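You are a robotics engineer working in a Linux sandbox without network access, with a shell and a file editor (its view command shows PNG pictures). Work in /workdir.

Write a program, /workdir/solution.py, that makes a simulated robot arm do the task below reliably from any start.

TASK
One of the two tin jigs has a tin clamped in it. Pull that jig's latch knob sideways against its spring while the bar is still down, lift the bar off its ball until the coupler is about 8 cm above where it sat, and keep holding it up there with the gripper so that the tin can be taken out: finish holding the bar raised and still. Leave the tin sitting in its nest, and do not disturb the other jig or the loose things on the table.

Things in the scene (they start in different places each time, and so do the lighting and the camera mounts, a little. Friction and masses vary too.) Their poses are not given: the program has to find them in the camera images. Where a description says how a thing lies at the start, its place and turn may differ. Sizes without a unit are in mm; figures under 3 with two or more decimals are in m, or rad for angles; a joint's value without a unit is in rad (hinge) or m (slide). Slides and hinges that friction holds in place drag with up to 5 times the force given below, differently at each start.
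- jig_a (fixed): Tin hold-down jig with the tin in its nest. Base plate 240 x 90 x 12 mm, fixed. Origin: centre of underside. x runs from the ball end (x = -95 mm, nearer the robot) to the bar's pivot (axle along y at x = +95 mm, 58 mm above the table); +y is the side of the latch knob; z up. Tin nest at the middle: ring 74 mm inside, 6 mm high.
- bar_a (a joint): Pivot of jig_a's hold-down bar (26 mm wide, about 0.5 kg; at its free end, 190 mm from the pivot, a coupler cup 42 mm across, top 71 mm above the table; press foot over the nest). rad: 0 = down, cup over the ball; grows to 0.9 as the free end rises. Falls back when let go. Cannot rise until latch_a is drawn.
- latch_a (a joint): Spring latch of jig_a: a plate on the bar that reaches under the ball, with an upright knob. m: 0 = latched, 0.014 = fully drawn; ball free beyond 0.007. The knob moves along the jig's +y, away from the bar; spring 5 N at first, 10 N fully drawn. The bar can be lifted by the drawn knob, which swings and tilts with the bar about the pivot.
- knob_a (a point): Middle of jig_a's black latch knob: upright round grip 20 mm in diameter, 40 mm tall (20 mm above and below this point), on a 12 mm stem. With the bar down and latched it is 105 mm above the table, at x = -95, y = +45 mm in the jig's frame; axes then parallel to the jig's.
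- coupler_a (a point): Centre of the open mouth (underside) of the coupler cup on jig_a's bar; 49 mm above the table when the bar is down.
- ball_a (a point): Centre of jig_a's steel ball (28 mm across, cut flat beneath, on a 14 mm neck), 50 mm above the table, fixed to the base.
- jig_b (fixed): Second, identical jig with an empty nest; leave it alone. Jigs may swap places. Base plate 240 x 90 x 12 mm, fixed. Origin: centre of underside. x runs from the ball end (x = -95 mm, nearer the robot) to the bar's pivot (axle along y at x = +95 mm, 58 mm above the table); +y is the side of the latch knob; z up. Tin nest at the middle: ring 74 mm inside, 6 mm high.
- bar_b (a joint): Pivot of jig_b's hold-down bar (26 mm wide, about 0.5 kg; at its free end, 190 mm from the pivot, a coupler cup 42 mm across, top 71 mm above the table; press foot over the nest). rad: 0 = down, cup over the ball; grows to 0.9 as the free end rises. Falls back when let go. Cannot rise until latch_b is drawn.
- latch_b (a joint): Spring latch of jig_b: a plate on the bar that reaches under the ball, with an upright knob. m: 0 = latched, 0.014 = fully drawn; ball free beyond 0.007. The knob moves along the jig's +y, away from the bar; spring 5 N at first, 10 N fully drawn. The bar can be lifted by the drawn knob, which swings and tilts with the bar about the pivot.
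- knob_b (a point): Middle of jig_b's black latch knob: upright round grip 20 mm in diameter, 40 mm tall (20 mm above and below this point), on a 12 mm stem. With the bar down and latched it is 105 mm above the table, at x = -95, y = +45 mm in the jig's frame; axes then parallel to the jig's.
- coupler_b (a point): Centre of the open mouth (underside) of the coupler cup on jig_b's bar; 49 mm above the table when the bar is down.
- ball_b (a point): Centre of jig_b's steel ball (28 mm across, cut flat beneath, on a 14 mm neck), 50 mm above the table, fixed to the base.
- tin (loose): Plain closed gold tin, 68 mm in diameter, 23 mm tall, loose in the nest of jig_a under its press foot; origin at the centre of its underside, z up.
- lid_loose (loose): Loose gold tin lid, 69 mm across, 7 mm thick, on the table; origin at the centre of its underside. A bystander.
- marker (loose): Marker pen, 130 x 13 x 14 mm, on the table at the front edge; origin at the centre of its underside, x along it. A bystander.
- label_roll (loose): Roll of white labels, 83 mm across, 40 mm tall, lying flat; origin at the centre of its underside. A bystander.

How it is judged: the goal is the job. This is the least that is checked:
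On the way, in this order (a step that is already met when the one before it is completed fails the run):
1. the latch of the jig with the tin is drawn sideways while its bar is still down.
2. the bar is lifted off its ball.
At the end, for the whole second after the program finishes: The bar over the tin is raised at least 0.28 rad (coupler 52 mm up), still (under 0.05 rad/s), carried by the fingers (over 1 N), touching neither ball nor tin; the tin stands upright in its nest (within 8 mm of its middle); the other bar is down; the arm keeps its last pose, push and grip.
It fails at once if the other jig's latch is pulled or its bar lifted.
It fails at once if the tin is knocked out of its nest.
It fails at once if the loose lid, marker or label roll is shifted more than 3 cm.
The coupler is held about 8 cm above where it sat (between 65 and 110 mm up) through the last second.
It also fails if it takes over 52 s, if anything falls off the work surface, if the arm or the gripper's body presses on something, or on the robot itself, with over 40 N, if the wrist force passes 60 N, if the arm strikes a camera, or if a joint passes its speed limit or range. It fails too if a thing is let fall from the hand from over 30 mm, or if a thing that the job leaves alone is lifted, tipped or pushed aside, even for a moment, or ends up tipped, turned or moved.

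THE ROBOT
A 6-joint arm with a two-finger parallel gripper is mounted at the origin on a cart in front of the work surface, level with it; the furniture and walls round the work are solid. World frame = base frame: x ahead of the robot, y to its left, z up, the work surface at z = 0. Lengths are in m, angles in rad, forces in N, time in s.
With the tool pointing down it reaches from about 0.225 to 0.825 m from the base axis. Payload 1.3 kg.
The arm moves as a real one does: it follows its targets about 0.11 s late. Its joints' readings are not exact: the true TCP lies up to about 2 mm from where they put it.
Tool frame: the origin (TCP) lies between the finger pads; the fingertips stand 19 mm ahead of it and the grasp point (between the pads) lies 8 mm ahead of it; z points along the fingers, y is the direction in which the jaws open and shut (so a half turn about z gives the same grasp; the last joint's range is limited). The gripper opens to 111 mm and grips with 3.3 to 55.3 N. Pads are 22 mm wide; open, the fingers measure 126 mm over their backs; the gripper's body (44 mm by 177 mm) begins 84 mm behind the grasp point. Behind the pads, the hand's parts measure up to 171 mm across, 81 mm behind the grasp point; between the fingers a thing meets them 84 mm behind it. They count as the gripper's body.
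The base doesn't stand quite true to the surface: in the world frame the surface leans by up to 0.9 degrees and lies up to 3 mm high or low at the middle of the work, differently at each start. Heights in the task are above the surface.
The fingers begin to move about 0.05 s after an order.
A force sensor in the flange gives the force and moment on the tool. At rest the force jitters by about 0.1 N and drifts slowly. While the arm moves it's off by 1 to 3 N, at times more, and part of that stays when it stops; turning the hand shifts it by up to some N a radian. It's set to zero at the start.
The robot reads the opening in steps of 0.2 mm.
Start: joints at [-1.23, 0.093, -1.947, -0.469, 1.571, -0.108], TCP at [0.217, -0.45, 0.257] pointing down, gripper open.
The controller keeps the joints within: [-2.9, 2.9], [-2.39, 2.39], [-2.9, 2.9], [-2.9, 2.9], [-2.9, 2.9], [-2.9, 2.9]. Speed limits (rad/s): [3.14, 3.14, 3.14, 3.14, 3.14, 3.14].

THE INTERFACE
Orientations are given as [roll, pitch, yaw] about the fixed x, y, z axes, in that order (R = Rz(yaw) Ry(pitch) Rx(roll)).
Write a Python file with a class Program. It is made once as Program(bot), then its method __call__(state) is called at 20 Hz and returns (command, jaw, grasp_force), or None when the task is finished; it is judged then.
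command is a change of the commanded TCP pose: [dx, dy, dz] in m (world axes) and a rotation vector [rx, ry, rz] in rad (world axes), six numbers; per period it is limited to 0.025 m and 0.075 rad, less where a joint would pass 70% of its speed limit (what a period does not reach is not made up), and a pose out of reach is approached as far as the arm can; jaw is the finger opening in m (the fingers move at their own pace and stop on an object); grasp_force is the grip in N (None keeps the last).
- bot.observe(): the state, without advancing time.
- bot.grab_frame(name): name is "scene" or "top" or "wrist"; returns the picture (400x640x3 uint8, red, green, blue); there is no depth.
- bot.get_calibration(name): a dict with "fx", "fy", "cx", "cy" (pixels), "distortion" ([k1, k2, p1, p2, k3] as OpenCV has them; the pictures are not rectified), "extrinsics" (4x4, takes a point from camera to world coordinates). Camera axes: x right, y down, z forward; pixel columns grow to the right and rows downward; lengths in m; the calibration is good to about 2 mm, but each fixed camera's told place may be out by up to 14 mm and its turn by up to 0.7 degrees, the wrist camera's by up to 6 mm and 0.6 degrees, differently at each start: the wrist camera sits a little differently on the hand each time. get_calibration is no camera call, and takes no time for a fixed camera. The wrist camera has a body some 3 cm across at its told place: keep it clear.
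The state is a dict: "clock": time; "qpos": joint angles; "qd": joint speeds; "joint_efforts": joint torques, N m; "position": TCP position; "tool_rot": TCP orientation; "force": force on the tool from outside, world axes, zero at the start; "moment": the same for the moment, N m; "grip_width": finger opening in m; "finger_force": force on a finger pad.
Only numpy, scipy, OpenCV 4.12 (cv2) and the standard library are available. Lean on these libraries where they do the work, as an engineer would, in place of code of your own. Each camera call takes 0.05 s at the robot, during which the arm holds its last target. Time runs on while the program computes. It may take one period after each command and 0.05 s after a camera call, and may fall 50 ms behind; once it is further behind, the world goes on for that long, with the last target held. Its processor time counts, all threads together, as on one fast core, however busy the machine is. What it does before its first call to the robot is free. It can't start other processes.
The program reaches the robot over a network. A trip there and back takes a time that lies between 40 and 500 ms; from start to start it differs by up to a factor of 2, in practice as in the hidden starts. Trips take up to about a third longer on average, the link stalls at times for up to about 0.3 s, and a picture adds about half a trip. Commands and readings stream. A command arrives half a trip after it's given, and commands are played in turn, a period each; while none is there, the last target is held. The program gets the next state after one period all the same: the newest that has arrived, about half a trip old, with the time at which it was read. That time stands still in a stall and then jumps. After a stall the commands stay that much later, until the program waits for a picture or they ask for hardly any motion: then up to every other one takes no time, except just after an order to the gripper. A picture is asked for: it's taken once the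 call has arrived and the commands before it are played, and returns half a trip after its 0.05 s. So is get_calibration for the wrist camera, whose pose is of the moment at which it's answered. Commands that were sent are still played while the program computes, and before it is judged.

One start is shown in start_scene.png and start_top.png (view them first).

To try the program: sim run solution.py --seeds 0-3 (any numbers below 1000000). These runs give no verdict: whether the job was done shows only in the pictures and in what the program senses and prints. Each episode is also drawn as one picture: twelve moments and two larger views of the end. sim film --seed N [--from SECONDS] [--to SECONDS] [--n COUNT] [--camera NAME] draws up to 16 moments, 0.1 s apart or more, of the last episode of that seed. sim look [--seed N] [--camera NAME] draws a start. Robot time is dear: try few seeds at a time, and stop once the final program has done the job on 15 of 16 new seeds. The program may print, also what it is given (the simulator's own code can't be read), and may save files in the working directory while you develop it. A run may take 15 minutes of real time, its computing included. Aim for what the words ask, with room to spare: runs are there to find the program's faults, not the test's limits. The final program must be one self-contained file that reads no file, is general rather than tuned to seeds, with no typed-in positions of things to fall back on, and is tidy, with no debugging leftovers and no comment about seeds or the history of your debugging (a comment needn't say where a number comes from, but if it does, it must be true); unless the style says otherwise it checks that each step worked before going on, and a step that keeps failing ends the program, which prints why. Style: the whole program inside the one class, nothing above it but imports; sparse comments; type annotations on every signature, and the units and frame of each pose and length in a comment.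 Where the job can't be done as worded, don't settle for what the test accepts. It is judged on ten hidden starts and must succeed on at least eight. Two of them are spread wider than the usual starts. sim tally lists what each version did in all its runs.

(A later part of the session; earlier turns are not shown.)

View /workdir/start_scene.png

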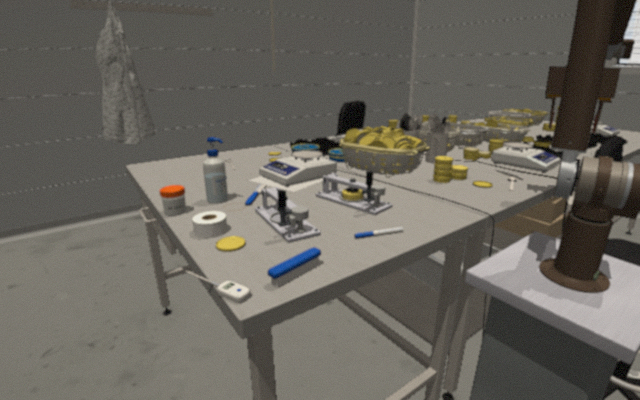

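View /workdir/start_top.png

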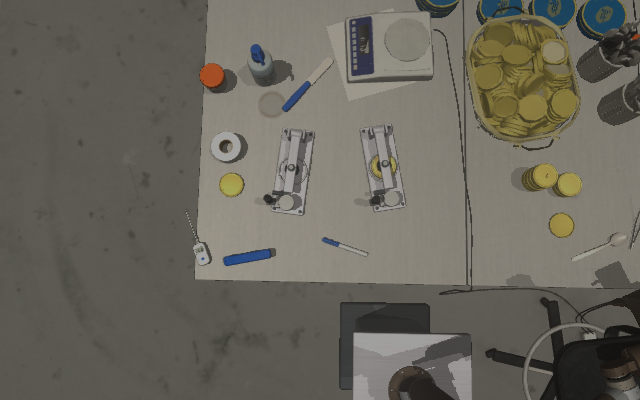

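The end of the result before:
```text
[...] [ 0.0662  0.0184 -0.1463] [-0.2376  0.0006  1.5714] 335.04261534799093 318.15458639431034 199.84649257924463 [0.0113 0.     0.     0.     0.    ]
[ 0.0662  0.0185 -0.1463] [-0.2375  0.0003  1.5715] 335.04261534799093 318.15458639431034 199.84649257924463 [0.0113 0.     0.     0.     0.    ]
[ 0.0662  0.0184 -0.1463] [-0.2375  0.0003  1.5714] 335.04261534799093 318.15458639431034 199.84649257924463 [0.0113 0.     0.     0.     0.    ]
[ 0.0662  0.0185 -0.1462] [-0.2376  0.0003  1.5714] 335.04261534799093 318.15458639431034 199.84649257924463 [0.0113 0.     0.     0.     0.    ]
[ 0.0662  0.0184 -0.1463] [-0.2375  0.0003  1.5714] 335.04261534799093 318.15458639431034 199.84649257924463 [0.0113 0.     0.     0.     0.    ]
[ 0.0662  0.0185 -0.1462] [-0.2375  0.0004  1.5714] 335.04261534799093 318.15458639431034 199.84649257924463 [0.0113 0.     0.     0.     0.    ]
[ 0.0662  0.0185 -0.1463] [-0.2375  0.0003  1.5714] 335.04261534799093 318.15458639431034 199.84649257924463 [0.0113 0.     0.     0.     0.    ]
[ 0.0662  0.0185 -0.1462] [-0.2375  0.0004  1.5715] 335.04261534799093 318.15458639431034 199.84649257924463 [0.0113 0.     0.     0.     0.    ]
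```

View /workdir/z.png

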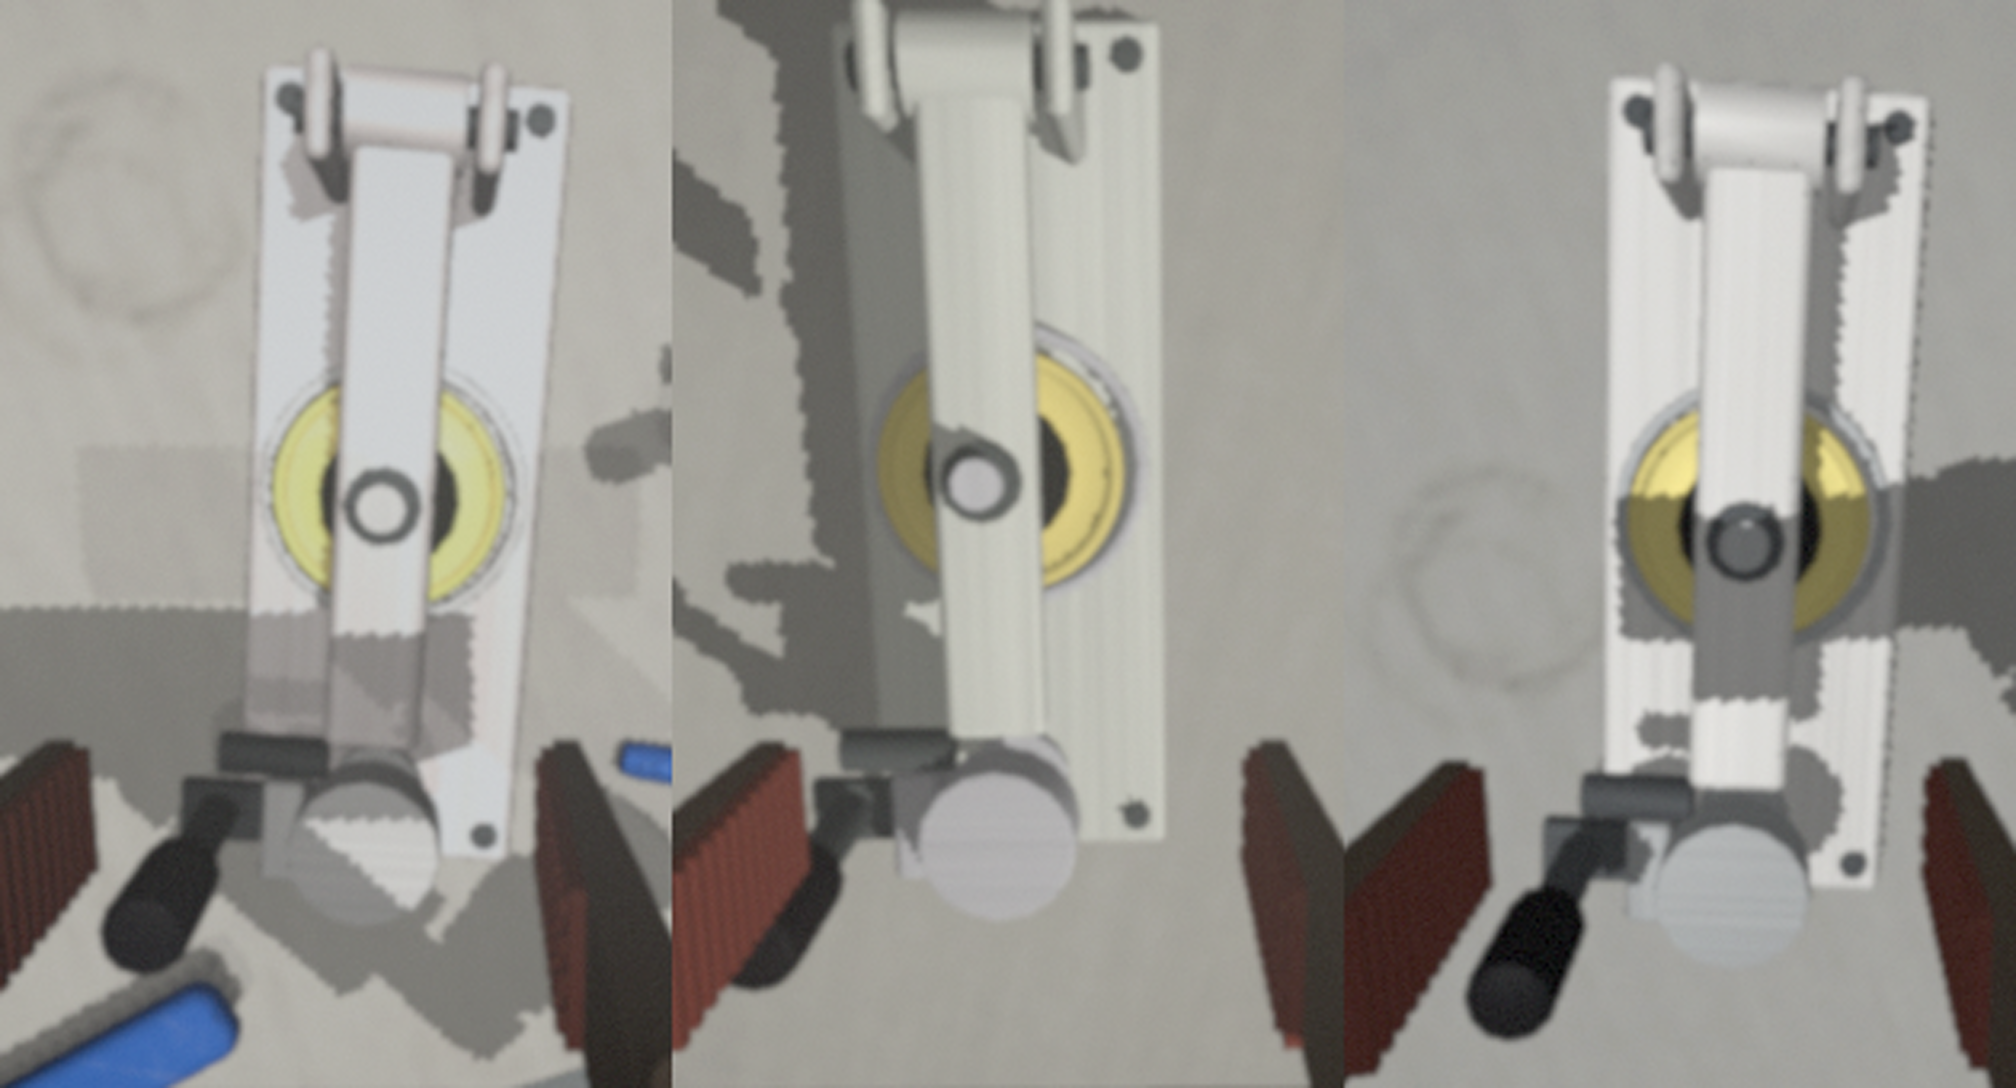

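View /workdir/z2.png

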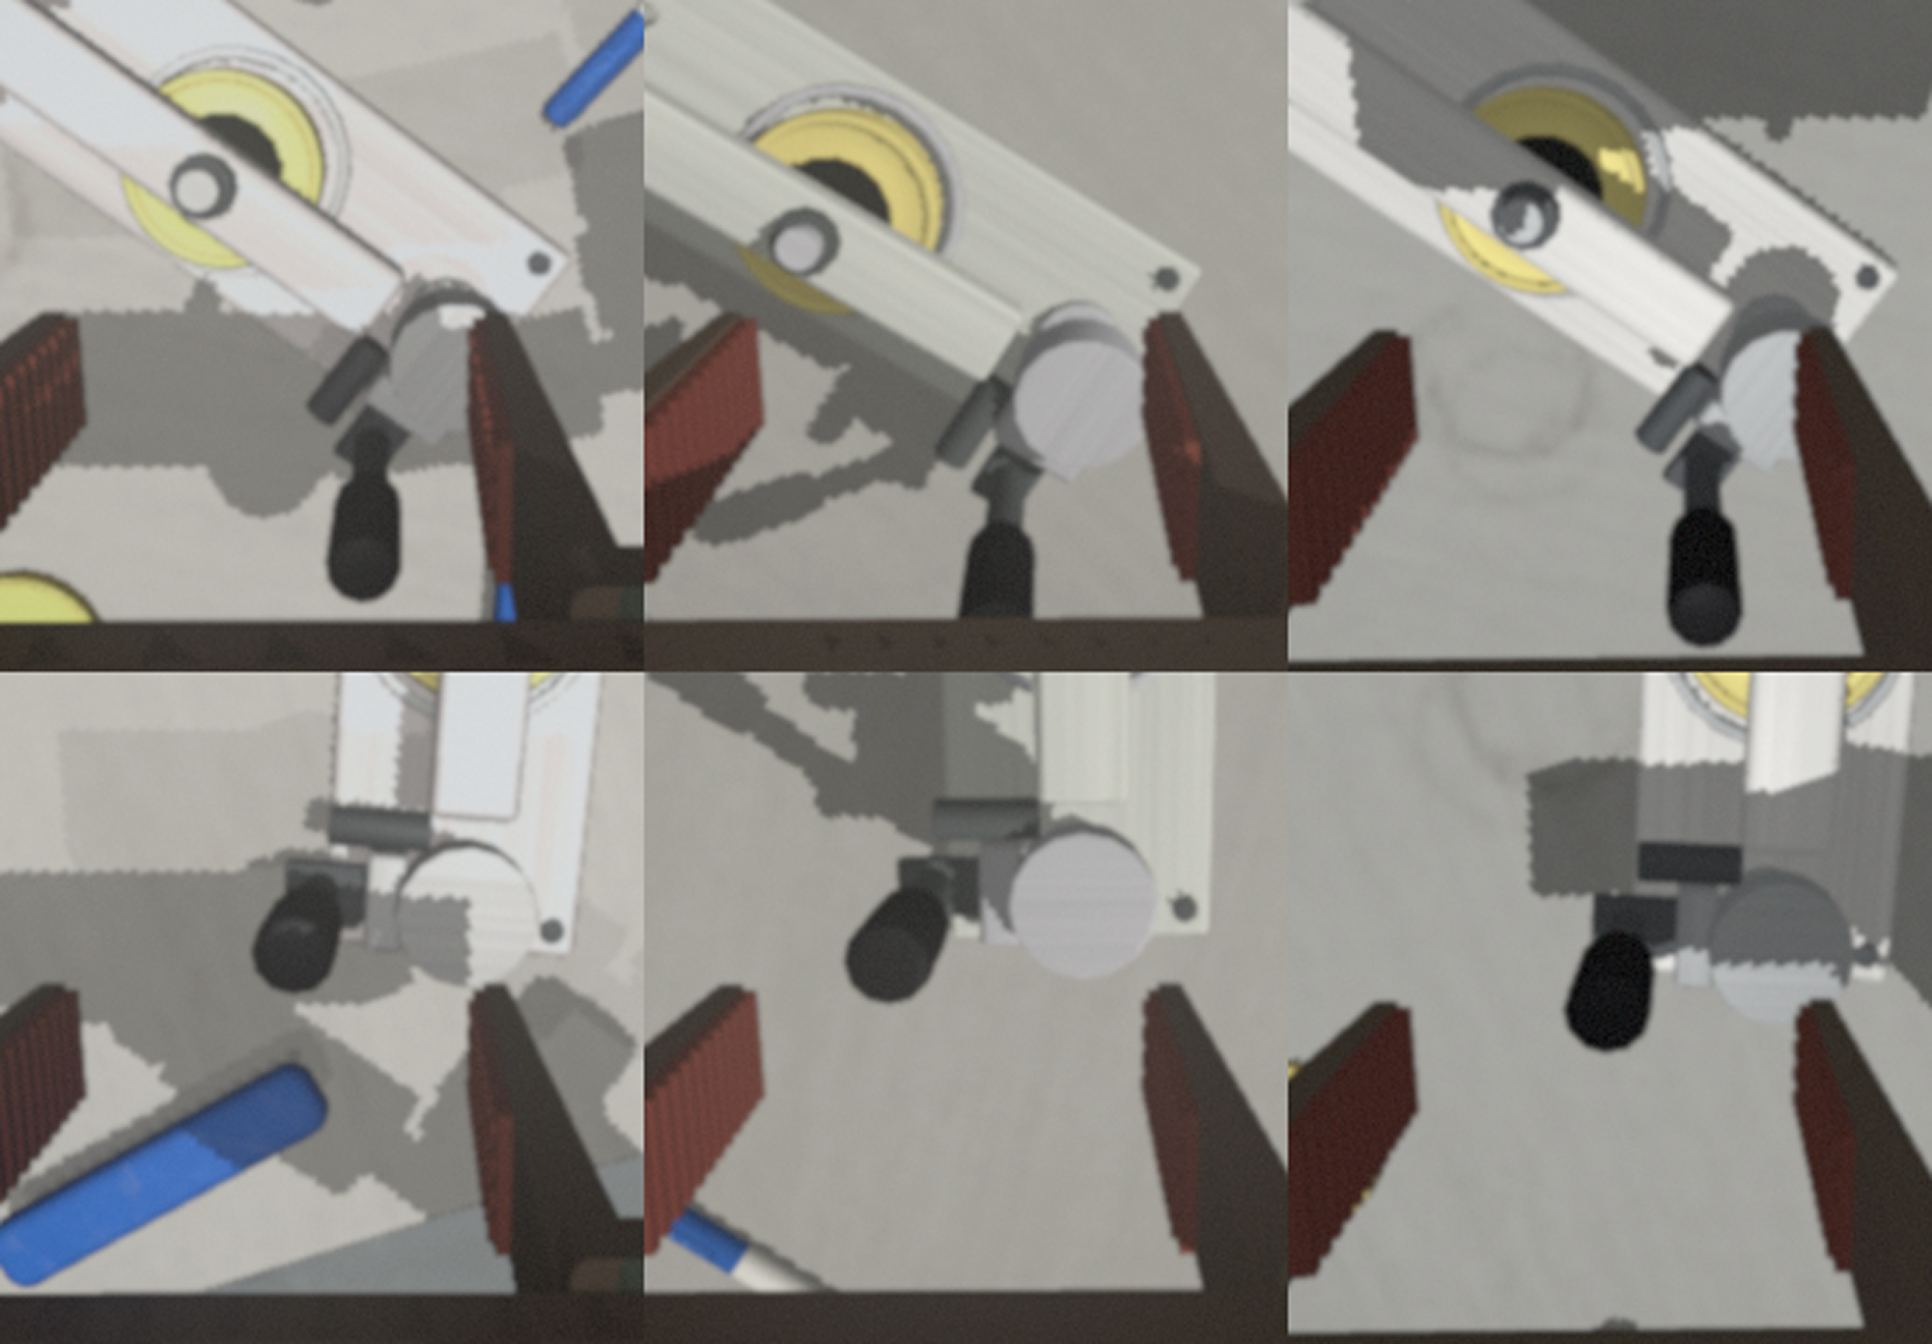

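```bash
cd /workdir; cat > solution.py <<'E'
from collections.abc import Generator
from typing import Any

import cv2
import numpy as np
from scipy.optimize import least_squares
from scipy.spatial.transform import Rotation


class Program:
    """Finds the jig with the tin, draws its latch by the knob and holds its bar raised.

    Units are m, rad, N and s. A pose is a 4x4 matrix in the world frame unless noted.
    A fit is 12 numbers: the jig's position and rotation vector (world frame), then the
    shift and rotation vector from the told to the true wrist camera (camera frame).
    """

    Command = tuple[np.ndarray, float, float]
    Steps = Generator[Command, None, Any]

    class Failure(Exception):
        """A step did not work."""

    PERIOD = 0.05  # s

    # Jig geometry: m, jig frame, bar down and latched.
    KNOB = np.array([-0.095, 0.045, 0.105])
    KNOB_RADIUS = 0.010
    KNOB_HALF_HEIGHT = 0.020
    PIVOT = np.array([0.095, 0.0, 0.058])
    COUPLER = np.array([-0.095, 0.0, 0.049])
    CUP_RADIUS = 0.021
    CUP_TOP = 0.071
    PLATE = np.array([0.120, 0.045, 0.012])  # half length, half width, top
    TIN_TOP = 0.035

    GRASP_AHEAD = 0.006  # m, tool z: from the TCP to the middle of the held knob
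    HOVER = 0.065  # m, jig z: height of the approach above the grasp
    LOOK_FROM = np.array([-0.02, 0.0, 0.35])  # m, jig frame: wrist camera in the survey
    JAW_WIDE = 0.111  # m
    JAW_READY = 0.050  # m
    GRIP = 45.0  # N
    DRAW = 0.0115  # m, jig y: the ball is free beyond 0.007, the stop is at 0.014
    RISE = 0.082  # m, jig z: wanted rise of the coupler
    FORCE_LIMIT = 30.0  # N
    ATTEMPTS = 2

    # Expected spread of a fit's 12 numbers; inf leaves a number free.
    FIT_SPREAD = np.array([np.inf, np.inf, 0.003, 0.008, 0.008, np.inf] + [0.004] * 3 + [0.007] * 3)

    def __init__(self, bot: Any) -> None:
        cv2.setNumThreads(1)
        self.bot = bot
        self.state: dict = {}
        self.target = np.eye(4)  # commanded TCP pose
        self.jaw = self.JAW_WIDE
        self.tare = np.zeros(3)  # N, world frame: force reading with the hand free
        self.steps = self.run()

    def __call__(self, state: dict) -> Command | None:
        self.state = state
        try:
            return next(self.steps, None)
        except self.Failure as failure:
            print(f"Stopped: {failure}")
            return None

    # The job

    def run(self) -> Steps:
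        self.target = self.tcp()
        mount = np.linalg.inv(self.target) @ self.bot.get_calibration("wrist")["extrinsics"]
        rough = self.find_jig()
        fit, views = yield from self.survey(rough, mount)
        for attempt in range(1, self.ATTEMPTS + 1):
            fit = yield from self.aim(fit, views)
            jig = self.pose(fit[:3], fit[3:6])
            try:
                yield from self.grasp(jig)
                draw = yield from self.draw_latch(jig)
                yield from self.clear_ball(jig, draw)
                break
            except self.Failure as failure:
                print(f"Attempt {attempt}: {failure}")
                yield from self.let_go(jig)
        else:
            raise self.Failure("the bar could not be freed")
        yield from self.raise_bar(jig, draw)

    def find_jig(self) -> np.ndarray:
        """Rough pose of the jig with the tin, from the top camera."""
        for _ in range(self.ATTEMPTS):
            view = self.look("top")
            jig, score = self.search(view, np.array([0.58, 0.1]), np.array([0.3, 0.55]), 0.003, 0.0, np.pi / 2)
            if score > 0.3:
                return jig
        raise self.Failure("no jig with a tin is seen from the top camera")

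    def survey(self, jig: np.ndarray, mount: np.ndarray) -> Steps:
        """Fits the jig in two wrist views whose opposite turns reveal the camera's mounting error.

        mount is the wrist camera's told pose in the tool frame. Returns the fit and the views.
        """
        views = []
        for turn in (-1.35, 1.35):
            yaw, bearing = self.yaw(jig), np.arctan2(jig[1, 3], jig[0, 3])
            hand_yaw = np.clip(yaw + turn, bearing - 2.4, bearing + 2.4)  # the last joint's range
            hand = self.pose(np.zeros(3), np.array([0.0, 0.0, hand_yaw])) @ self.hand_down()
            hand[:3, 3] = self.apply(jig, self.LOOK_FROM) - hand[:3, :3] @ mount[:3, 3]
            yield from self.move(hand, 0.35, 1.1)
            for _ in range(self.ATTEMPTS):
                yield from self.hold(0.4)
                view = self.look("wrist")
                seen, score = self.search(view, jig[:2, 3], np.array([0.06, 0.06]), 0.002, yaw, 0.25)
                fit = np.r_[seen[:3, 3], 0.0, 0.0, self.yaw(seen), np.zeros(6)]
                fit = self.refine(fit, [view], (7, 5, 3, 3))
                print('DBG survey', self.state['clock'], score, self.agreement(fit, view), fit.round(4))
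                if score > 0.3 and self.agreement(fit, view) > 0.5:
                    break
            else:
                raise self.Failure("the wrist camera does not confirm the jig with the tin")
            views.append(view)
            jig = self.pose(fit[:3], np.array([0.0, 0.0, fit[5]]))
        return self.refine(self.solve(fit, views), views, (3,)), views

    def aim(self, fit: np.ndarray, views: list[dict]) -> Steps:
        """Hovers over the knob and adds a close view to the fit, which it returns."""
        yield from self.move(self.hover_pose(self.pose(fit[:3], fit[3:6])), 0.2, 1.1)
        for _ in range(self.ATTEMPTS):
            yield from self.hold(0.4)
            view = self.look("wrist")
            closer = self.refine(fit, views + [view], (5, 3, 3))
            print('DBG aim', self.state['clock'], [self.agreement(closer, v) for v in views + [view]], fit.round(4), closer.round(4))
            if self.agreement(closer, view) > 0.5:
                return closer
        raise self.Failure("the knob is not seen below the fingers")

    def grasp(self, jig: np.ndarray) -> Steps:
        self.target = self.tcp()  # the arm is at rest: take out its offset from the command
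        self.jaw = self.JAW_READY
        yield from self.move(self.hover_pose(jig), 0.1, 0.5)
        self.tare = self.state["force"].copy()
        yield from self.move(self.grip_pose(jig, 0.001, 0.0), 0.05, 0.5, guarded=True)
        yield from self.settle()
        if np.linalg.norm(self.load(jig)) > 10.0:
            raise self.Failure("the open fingers press on something")
        self.tare = self.state["force"].copy()
        self.jaw = 0.0
        yield from self.hold(0.8)
        yield from self.settle()
        self.check_grip()

    def draw_latch(self, jig: np.ndarray) -> Steps:
        """Pulls the knob sideways with the bar down; returns the draw (m, jig y)."""
        draw = self.DRAW
        yield from self.move(self.grip_pose(jig, draw, 0.0), 0.01, 0.5, guarded=True)
        yield from self.settle()
        self.check_grip()
        pull = -self.load(jig)[1]
        if pull < 4.0:
            raise self.Failure(f"the latch spring is not felt ({pull:.1f} N)")
        return draw

    def clear_ball(self, jig: np.ndarray, draw: float) -> Steps:
        yield from self.swing(jig, draw, 0.0, 0.06, 0.04)
        yield from self.settle()
        self.check_grip()
        if -self.load(jig)[2] > 15.0:
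            raise self.Failure("the latch still holds the ball")

    def raise_bar(self, jig: np.ndarray, draw: float) -> Steps:
        arm = self.PIVOT - self.COUPLER
        angle = np.arcsin((self.RISE - arm[2]) / np.hypot(arm[0], arm[2])) + np.arctan2(arm[2], arm[0])
        yield from self.swing(jig, draw, 0.06, angle, 0.15)
        yield from self.settle()
        self.check_grip()
        yield from self.hold(0.5)

    def let_go(self, jig: np.ndarray) -> Steps:
        """Sets the bar down, eases the latch back and withdraws."""
        draw = self.apply(np.linalg.inv(jig), self.target[:3, 3])[1] - self.KNOB[1]
        if self.jaw == 0.0:
            yield from self.move(self.grip_pose(jig, draw, 0.0), 0.02, 0.2)
            yield from self.move(self.grip_pose(jig, 0.001, 0.0), 0.02, 0.2)
            self.jaw = self.JAW_READY
            yield from self.hold(0.6)
        yield from self.move(self.hover_pose(jig), 0.1, 0.5)
        self.jaw = self.JAW_WIDE

    def check_grip(self) -> None:
        width = self.state["grip_width"]
        if abs(width - 2 * self.KNOB_RADIUS) > 0.004 or self.state["finger_force"] < 10.0:
            raise self.Failure(f"the knob is not in the fingers (opening {1000 * width:.1f} mm)")

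    # Motion

    def bar_turn(self, angle: float) -> np.ndarray:
        """Motion of the bar, in the jig frame, when it is raised by angle."""
        turn = self.pose(np.zeros(3), np.array([0.0, angle, 0.0]))
        turn[:3, 3] = self.PIVOT - turn[:3, :3] @ self.PIVOT
        return turn

    def grip_pose(self, jig: np.ndarray, draw: float, angle: float) -> np.ndarray:
        """TCP pose on the knob, jaws along the latch, for a latch draw (m) and a bar angle."""
        hand = self.hand_down()
        hand[:3, 3] = self.KNOB + [0.0, draw, self.GRASP_AHEAD]
        return jig @ self.bar_turn(angle) @ hand

    def hover_pose(self, jig: np.ndarray) -> np.ndarray:
        hand = self.grip_pose(jig, 0.001, 0.0)
        hand[:3, 3] += self.HOVER * jig[:3, 2]
        return hand

    def ramp(self, seconds: float) -> np.ndarray:
        """Share of a motion done after each period, with a smooth start and stop."""
        t = np.linspace(0.0, 1.0, int(max(seconds, 0.4) / self.PERIOD) + 1)[1:]
        return t * t * (3 - 2 * t)

    def move(self, goal: np.ndarray, speed: float, spin: float, guarded: bool = False) -> Steps:
        """Straight move to the TCP pose goal at a mean speed (m/s) and spin (rad/s)."""
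        start = self.target.copy()
        shift = goal[:3, 3] - start[:3, 3]
        turn = Rotation.from_matrix(goal[:3, :3] @ start[:3, :3].T).as_rotvec()
        if np.linalg.norm(turn) > 1.5:  # turn the way that keeps the last joint within its range
            if turn[2] * (self.yaw(goal) - self.yaw(start)) < 0:
                turn *= 1 - 2 * np.pi / np.linalg.norm(turn)
        for share in self.ramp(max(np.linalg.norm(shift) / speed, np.linalg.norm(turn) / spin)):
            hand = self.pose(start[:3, 3] + share * shift, share * turn)
            hand[:3, :3] = hand[:3, :3] @ start[:3, :3]
            yield self.command(hand, guarded)

    def swing(self, jig: np.ndarray, draw: float, start: float, end: float, spin: float) -> Steps:
        """Carries the drawn knob round the pivot between two bar angles at a mean spin (rad/s)."""
        for share in self.ramp(abs(end - start) / spin):
            yield self.command(self.grip_pose(jig, draw, start + share * (end - start)), True)

    def command(self, hand: np.ndarray, guarded: bool) -> Command:
        force = np.linalg.norm(self.state["force"] - self.tare)
        if guarded and force > self.FORCE_LIMIT:
            raise self.Failure(f"the hand meets {force:.0f} N")
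        turn = Rotation.from_matrix(hand[:3, :3] @ self.target[:3, :3].T).as_rotvec()
        step = np.r_[hand[:3, 3] - self.target[:3, 3], turn]
        self.target = hand
        return step, self.jaw, self.GRIP

    def hold(self, seconds: float) -> Steps:
        for _ in range(round(seconds / self.PERIOD)):
            yield np.zeros(6), self.jaw, self.GRIP

    def settle(self) -> Steps:
        """Waits until the state shows the arm some time after the last command was played."""
        self.bot.get_calibration("wrist")  # answered only once the queued commands are played
        until = self.bot.observe()["clock"] + 0.3
        while self.state["clock"] < until:
            yield from self.hold(self.PERIOD)

    def tcp(self) -> np.ndarray:
        return self.pose(self.state["position"], Rotation.from_euler("xyz", self.state["tool_rot"]).as_rotvec())

    def load(self, jig: np.ndarray) -> np.ndarray:
        """Force on the hand: N, jig frame."""
        return jig[:3, :3].T @ (self.state["force"] - self.tare)

    # Vision

    def look(self, camera: str) -> dict:
        image = self.bot.grab_frame(camera).astype(np.float32)
        view = dict(self.bot.get_calibration(camera))
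        self.state = self.bot.observe()
        view["image"] = image
        view["shade"] = cv2.GaussianBlur(np.log(image.mean(axis=2) + 12.0), (0, 0), 0.7)
        return view

    def project(self, view: dict, points: np.ndarray) -> np.ndarray:
        """Pixels of points (m, camera frame)."""
        ray = points[..., :2] / points[..., 2:]
        r2 = (ray**2).sum(axis=-1, keepdims=True)
        k1, k2, p1, p2, k3 = view["distortion"]
        ray = ray * (1 + r2 * (k1 + r2 * (k2 + r2 * k3)) + 2 * (ray @ [p2, p1])[..., None]) + r2 * [p2, p1]
        return ray * [view["fx"], view["fy"]] + [view["cx"], view["cy"]]

    def search(
        self, view: dict, middle: np.ndarray, reach: np.ndarray, cell: float, yaw: float, yaw_reach: float
    ) -> tuple[np.ndarray, float]:
        """Best match for a gold disc split by the bar, with the black knob at its place.

        Looks within reach of middle (m, world x and y), on a grid of cell (m), and within
        yaw_reach of yaw. Returns the jig's pose and a score from 0 to 1.
        """
        margin = int(0.12 / cell)
        axes = [m + cell * np.arange(-n - margin, n + margin + 1) for m, n in zip(middle, (reach / cell).astype(int))]
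        grid = np.stack(np.meshgrid(*axes, indexing="ij"), axis=-1)
        to_camera = np.linalg.inv(view["extrinsics"])

        def plan_view(height: float) -> np.ndarray:
            points = np.dstack([grid, np.full(grid.shape[:2], height)])
            return self.sample(view["image"], self.project(view, self.apply(to_camera, points)))

        def mean(layer: np.ndarray, mask: np.ndarray) -> np.ndarray:
            return cv2.filter2D(layer, -1, (mask / mask.sum()).astype(np.float32))[margin:-margin, margin:-margin]

        colour = plan_view(self.TIN_TOP)
        table = np.median(colour[margin:-margin, margin:-margin], axis=(0, 1))
        colour /= table
        yellow = (colour[..., :2].min(axis=2) - colour[..., 2]) / (colour.max(axis=2) + 0.1)
        gold = np.clip((yellow - 0.07) / 0.12, 0, 1)
        black = np.clip((0.7 - (plan_view(self.KNOB[2] + 0.01) / table).max(axis=2)) / 0.4, 0, 1)

        u, v = np.meshgrid(*[cell * np.arange(-margin, margin + 1)] * 2, indexing="ij")
        radius = np.hypot(u, v)
        alone = np.clip(1 - 2.5 * mean(gold, (radius > 0.045) & (radius < 0.075)), 0, 1)
        best, jig = -1.0, np.eye(4)
        for turn in yaw + np.arange(-yaw_reach, yaw_reach, cell / 0.06):
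            x, y = u * np.cos(turn) + v * np.sin(turn), v * np.cos(turn) - u * np.sin(turn)
            split = mean(gold, (radius > 0.02) & (radius < 0.033) & (abs(y) > 0.016))
            split -= mean(gold, (radius < 0.033) & (abs(y) < 0.009))
            score = split * alone * mean(black, np.hypot(x - self.KNOB[0], y - self.KNOB[1]) < self.KNOB_RADIUS)
            if score.max() > best:
                row, column = np.unravel_index(score.argmax(), score.shape)
                best = float(score.max())
                jig = self.pose(np.r_[grid[row + margin, column + margin], 0.0], np.array([0.0, 0.0, turn]))
        return jig, best

    def jig_to_camera(self, fit: np.ndarray, view: dict) -> np.ndarray:
        camera = view["extrinsics"] @ self.pose(fit[6:9], fit[9:12])
        return np.linalg.inv(camera) @ self.pose(fit[:3], fit[3:6])

    def outline(self, eye: np.ndarray) -> tuple[np.ndarray, np.ndarray, np.ndarray]:
        """Edge points seen from eye, their outward normals (all m, jig frame) and which are the knob's."""
        points, normals = [], []

        def arc(centre: list[float], radius: float, angles: np.ndarray) -> None:
            for angle in angles:
                normals.append(np.array([np.cos(angle), np.sin(angle), 0.0]))
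                points.append(centre + radius * normals[-1])

        def line(start: list[float], end: list[float], count: int, normal: list[float]) -> None:
            points.extend(np.linspace(start, end, count))
            normals.extend([normal] * count)

        x, y, z = self.KNOB
        away = np.arctan2(y - eye[1], x - eye[0])
        side = np.arccos(-self.KNOB_RADIUS / max(np.hypot(x - eye[0], y - eye[1]), 2 * self.KNOB_RADIUS))
        arc([x, y, z + self.KNOB_HALF_HEIGHT], self.KNOB_RADIUS, away + np.linspace(-side, side, 21))
        for height in z + self.KNOB_HALF_HEIGHT * np.linspace(-0.8, 0.8, 6):
            arc([x, y, height], self.KNOB_RADIUS, away + np.array([-side, side]))
        knob_count = len(points)
        arc([*self.COUPLER[:2], self.CUP_TOP], self.CUP_RADIUS, np.linspace(2.2, 5.2, 14))
        x, y, z = self.PLATE
        line([-0.05, y, z], [x - 0.003, y, z], 30, [0, 1, 0])
        line([0.003 - x, -y, z], [x - 0.003, -y, z], 36, [0, -1, 0])
        line([-x, 0.003 - y, z], [-x, -0.03, z], 4, [-1, 0, 0])
        for sign in (-1, 1):
            line([x, sign * (y - 0.003), z], [x, sign * 0.034, z], 4, [1, 0, 0])
        return np.array(points), np.array(normals, dtype=float), np.arange(len(points)) < knob_count

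    def match_edges(self, fit: np.ndarray, view: dict, band: float) -> dict:
        """Pairs each outline point with the best image edge within band (pixels) across it."""
        to_camera = self.jig_to_camera(fit, view)
        points, normals, knob = self.outline(np.linalg.inv(to_camera)[:3, 3])
        pixels = self.project(view, self.apply(to_camera, points))
        outward = self.project(view, self.apply(to_camera, points + 1e-4 * normals)) - pixels
        tangents = np.cross([0.0, 0.0, 1.0], normals)
        along = self.project(view, self.apply(to_camera, points + 1e-4 * tangents)) - pixels
        along /= np.linalg.norm(along, axis=1, keepdims=True)
        across = along[:, ::-1] * [1, -1]
        across *= np.sign((across * outward).sum(axis=1, keepdims=True))

        offsets = np.arange(-band, band + 0.1, 0.25)
        rungs = pixels[:, None] + offsets[:, None] * across[:, None]
        slope = sum(
            self.sample(view["shade"], rungs + k * along[:, None] + 0.75 * across[:, None])
            - self.sample(view["shade"], rungs + k * along[:, None] - 0.75 * across[:, None])
            for k in (-1.5, 0.0, 1.5)
        ) / 3
        slope = np.where(knob[:, None], slope, abs(slope))  # the knob is darker than all round it
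        peaks = (slope[:, 1:-1] >= slope[:, :-2]) & (slope[:, 1:-1] >= slope[:, 2:]) & (slope[:, 1:-1] > 0.025)
        merit = np.sqrt(slope[:, 1:-1].clip(0)) * peaks * np.exp(-((offsets[1:-1] / band) ** 2))
        shift = offsets[1:-1][merit.argmax(axis=1)]
        inside = ((pixels > band) & (pixels < np.array(view["shade"].shape[::-1]) - band)).all(axis=1)
        return {
            "points": points[inside],
            "pixels": (pixels + shift[:, None] * across)[inside],
            "across": across[inside],
            "found": peaks.any(axis=1)[inside],
            "shift": shift[inside],
            "knob": knob[inside],
        }

    def solve(self, fit: np.ndarray, views: list[dict]) -> np.ndarray:
        """Robust least-squares fit to the edges last matched in the views."""

        def residuals(trial: np.ndarray) -> np.ndarray:
            parts = [trial / self.FIT_SPREAD]
            for view in views:
                edges = view["edges"]
                pixels = self.project(view, self.apply(self.jig_to_camera(trial, view), edges["points"]))
                miss = ((pixels - edges["pixels"]) * edges["across"]).sum(axis=1)[edges["found"]]
                parts.append(miss / (1 + (miss / 0.8) ** 2) ** 0.25)
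            return np.concatenate(parts)

        return least_squares(residuals, fit, x_scale=0.005, max_nfev=20, ftol=1e-4).x

    def refine(self, fit: np.ndarray, views: list[dict], bands: tuple[int, ...]) -> np.ndarray:
        for band in bands:
            for view in views:
                view["edges"] = self.match_edges(fit, view, band)
            fit = self.solve(fit, views)
        return fit

    def agreement(self, fit: np.ndarray, view: dict) -> float:
        """Share of the outline that lies on image edges: the lesser of the knob's and the rest's."""
        edges = self.match_edges(fit, view, 3)
        hit = edges["found"] & (abs(edges["shift"]) <= 1.5)
        return min(float(hit[part].sum() / max(part.sum(), 1)) for part in (edges["knob"], ~edges["knob"]))

    # Helpers

    @staticmethod
    def sample(image: np.ndarray, pixels: np.ndarray) -> np.ndarray:
        return cv2.remap(image, pixels.astype(np.float32), None, cv2.INTER_LINEAR, borderMode=cv2.BORDER_REPLICATE)

    @staticmethod
    def pose(position: np.ndarray, rotation_vector: np.ndarray) -> np.ndarray:
        matrix = np.eye(4)
        matrix[:3, :3] = Rotation.from_rotvec(rotation_vector).as_matrix()
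        matrix[:3, 3] = position
        return matrix

    @staticmethod
    def hand_down() -> np.ndarray:
        """Tool frame pointing down, its x along the parent frame's x."""
        return np.diag([1.0, -1.0, -1.0, 1.0])

    @staticmethod
    def apply(pose: np.ndarray, points: np.ndarray) -> np.ndarray:
        return points @ pose[:3, :3].T + pose[:3, 3]

    @staticmethod
    def yaw(pose: np.ndarray) -> float:
        return float(np.arctan2(pose[1, 0], pose[0, 0]))
E
cat > t2.py <<'E'
import numpy as np,cv2,pickle,glob,time
from solution import Program
np.set_printoptions(precision=4,suppress=True,linewidth=200)
class B:
    def grab_frame(s,c): return s.im
    def get_calibration(s,c): return s.cal
    def observe(s): return {}
b=B();P=Program(b)
def mk(im,cal): b.im,b.cal=im,cal; return P.look('x')
def draw(fit,v):
    im=cv2.resize(np.uint8(255*(v['image'][...,::-1]/200).clip(0,1)**.7),None,fx=2,fy=2,interpolation=cv2.INTER_CUBIC)
    e=P.match_edges(fit,v,3);uv=P.project(v,P.apply(P.jig_to_camera(fit,v),e['points']))
    for p,f,s in zip(uv,e['found'],e['shift']): cv2.circle(im,tuple(np.int32((p*2+.5)*8)),10,(0,255,0) if f and abs(s)<=1.5 else (0,0,255),-1,cv2.LINE_AA,3)
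    return im
if __name__=='__main__':
  cal=pickle.load(open('d/probe.pkl','rb'))['top'][1]
  for i in [1,2,3,4]+list(range(6,26)):
    t=time.time();j,s=P.search(mk(cv2.imread(f'pics/look_{i}.png')[...,::-1],cal),np.array([0.58, 0.1]), np.array([0.3, 0.55]), 0.003, 0.0, np.pi / 2)
    print(i,j[:2,3],round(P.yaw(j),2),round(s,2),round(time.time()-t,2))
  cols=[]
  for f in sorted(glob.glob('d/v_*')):
    D=pickle.load(open(f,'rb'));vs=[]
    for im,cal,st in D['views']:
        v=mk(im,cal);t=time.time()
        j,s=P.search(v,np.array(D['guess'][:2]),np.array([.06,.06]),.002,D['guess'][2],.25)
        f0=np.r_[j[:3,3],0,0,P.yaw(j),np.zeros(6)];fit=P.refine(f0,[v],(7,5,3,3));print(round(s,2),f0[[0,1,5]],fit,P.agreement(fit,v),time.time()-t);vs.append(v)
    t=time.time();fit=P.refine(P.solve(fit,vs),vs,(3,3));print('J',fit,[P.agreement(fit,v) for v in vs],time.time()-t)
    cols.append(np.vstack([draw(fit,v)[:720,200:900] for v in vs[1:]]))
  cv2.imwrite('z.png',np.hstack(cols))
E
python3 t2.py
```

View /workdir/z.png

```text
1 [0.607 0.247] -0.37 0.96 1.13
2 [0.625 0.139] 0.48 0.88 1.09
3 [0.577 0.34 ] -0.12 0.93 1.08
4 [0.613 0.028] -0.32 0.92 1.09
6 [0.55  0.346] -0.02 1.0 1.1
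7 [0.538 0.133] -0.17 0.96 1.1
8 [0.526 0.304] 0.03 0.76 1.09
9 [0.592 0.124] -0.32 0.98 1.09
10 [0.481 0.349] 0.28 0.95 1.09
11 [0.613 0.16 ] 0.03 0.96 1.1
12 [0.634 0.31 ] -0.12 0.85 1.13
13 [0.466 0.286] -0.32 0.95 1.1
14 [0.622 0.061] -0.17 0.98 1.11
15 [0.61  0.091] 0.03 0.68 1.11
16 [0.517 0.145] 0.48 0.92 1.1
17 [0.514 0.292] -0.37 0.7 1.13
18 [0.619 0.082] 0.23 0.95 1.17
19 [0.577 0.334] 0.18 0.81 1.14
20 [0.604 0.031] -0.52 0.98 1.14
21 [0.577 0.1  ] -0.47 0.94 1.14
22 [0.619 0.094] 0.28 0.94 1.14
23 [0.538 0.418] -0.32 0.74 1.16
24 [0.568 0.043] 0.08 0.86 1.13
25 [0.595 0.265] -0.37 0.96 1.14
0.96 [ 0.498   0.29   -0.3642] [ 0.4927  0.2929 -0.0034 -0.0013  0.001  -0.3954  0.      0.0013 -0.0059  0.0001 -0.0015 -0.0003] 0.9891304347826086 0.15640020370483398
0.84 [ 0.504   0.286  -0.3642] [ 0.5006  0.2894 -0.003  -0.0023 -0.0033 -0.3975  0.      0.0011 -0.0053 -0.0035  0.0005  0.0001] 0.8478260869565217 0.14460253715515137
0.75 [ 0.488   0.286  -0.3975] [ 0.4865  0.2869 -0.0023 -0.0019 -0.0052 -0.3911  0.      0.0008 -0.004  -0.0023 -0.0036 -0.0008] 0.7575757575757576 0.1441326141357422
0.78 [ 0.496   0.288  -0.3975] [ 0.4946  0.2896 -0.0038 -0.0008  0.0016 -0.3935  0.0001  0.0014 -0.0066  0.0018 -0.0003 -0.    ] 0.9027777777777778 0.13654780387878418
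J [ 0.4936  0.2832 -0.003  -0.0007  0.0104 -0.3811  0.0043  0.0001 -0.0054  0.0081  0.0121 -0.012 ] [0.9891304347826086, 0.8586956521739131, 0.782608695652174, 0.696969696969697] 0.08162665367126465
0.71 [0.594 0.064 0.261] [ 0.5957  0.0648  0.0007 -0.0129  0.0026  0.2491 -0.     -0.0003  0.0013  0.0032 -0.0092 -0.0021] 0.7272727272727273 0.13402223587036133
0.71 [0.596 0.07  0.261] [ 0.597   0.0679 -0.     -0.0034  0.0037  0.2529 -0.      0.     -0.     -0.0002 -0.0038 -0.0009] 0.3939393939393939 0.13899540901184082
0.88 [0.596  0.062  0.2277] [ 0.5954  0.0649  0.0005 -0.0067  0.0026  0.2495 -0.     -0.0002  0.0009  0.0056 -0.0005 -0.0001] 0.7575757575757576 0.151747465133667
0.97 [0.598 0.066 0.261] [ 0.5957  0.0667 -0.0003 -0.0065  0.0011  0.2518  0.      0.0001 -0.0005  0.0015 -0.0047 -0.0011] 1.0 0.13541030883789062
J [ 0.5972  0.0644  0.0008 -0.0029 -0.0023  0.2529  0.002   0.0016  0.0002  0.0107 -0.0021 -0.0017] [0.16304347826086957, 0.36363636363636365, 0.6363636363636364, 0.9090909090909091] 0.06870317459106445
0.97 [ 0.594   0.252  -0.3642] [ 0.5923  0.2511 -0.0003  0.0053 -0.0032 -0.3711  0.      0.0001 -0.0005 -0.002   0.0042  0.001 ] 0.9565217391304348 0.14384984970092773
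0.84 [ 0.6     0.256  -0.3308] [ 0.5958  0.2529  0.      0.0041 -0.0062 -0.3724 -0.     -0.      0.      0.0008  0.0055  0.0013] 0.8804347826086957 0.1463606357574463
0.74 [ 0.59    0.246  -0.3642] [ 0.5892  0.2459 -0.001   0.0058 -0.0011 -0.3639  0.      0.0004 -0.0017 -0.0044  0.0023  0.0005] 0.48484848484848486 0.14699459075927734
0.93 [ 0.594   0.25   -0.3642] [ 0.5932  0.2504 -0.0018  0.0018  0.0028 -0.3641  0.      0.0007 -0.0031  0.0025  0.0013  0.0003] 0.9444444444444444 0.1451256275177002
J [ 0.5976  0.2489 -0.0002  0.0081  0.0018 -0.3655 -0.0025 -0.0021 -0.0009  0.0076  0.0126 -0.0028] [0.9090909090909091, 0.8695652173913043, 0.5757575757575758, 0.8484848484848485] 0.07970023155212402
```

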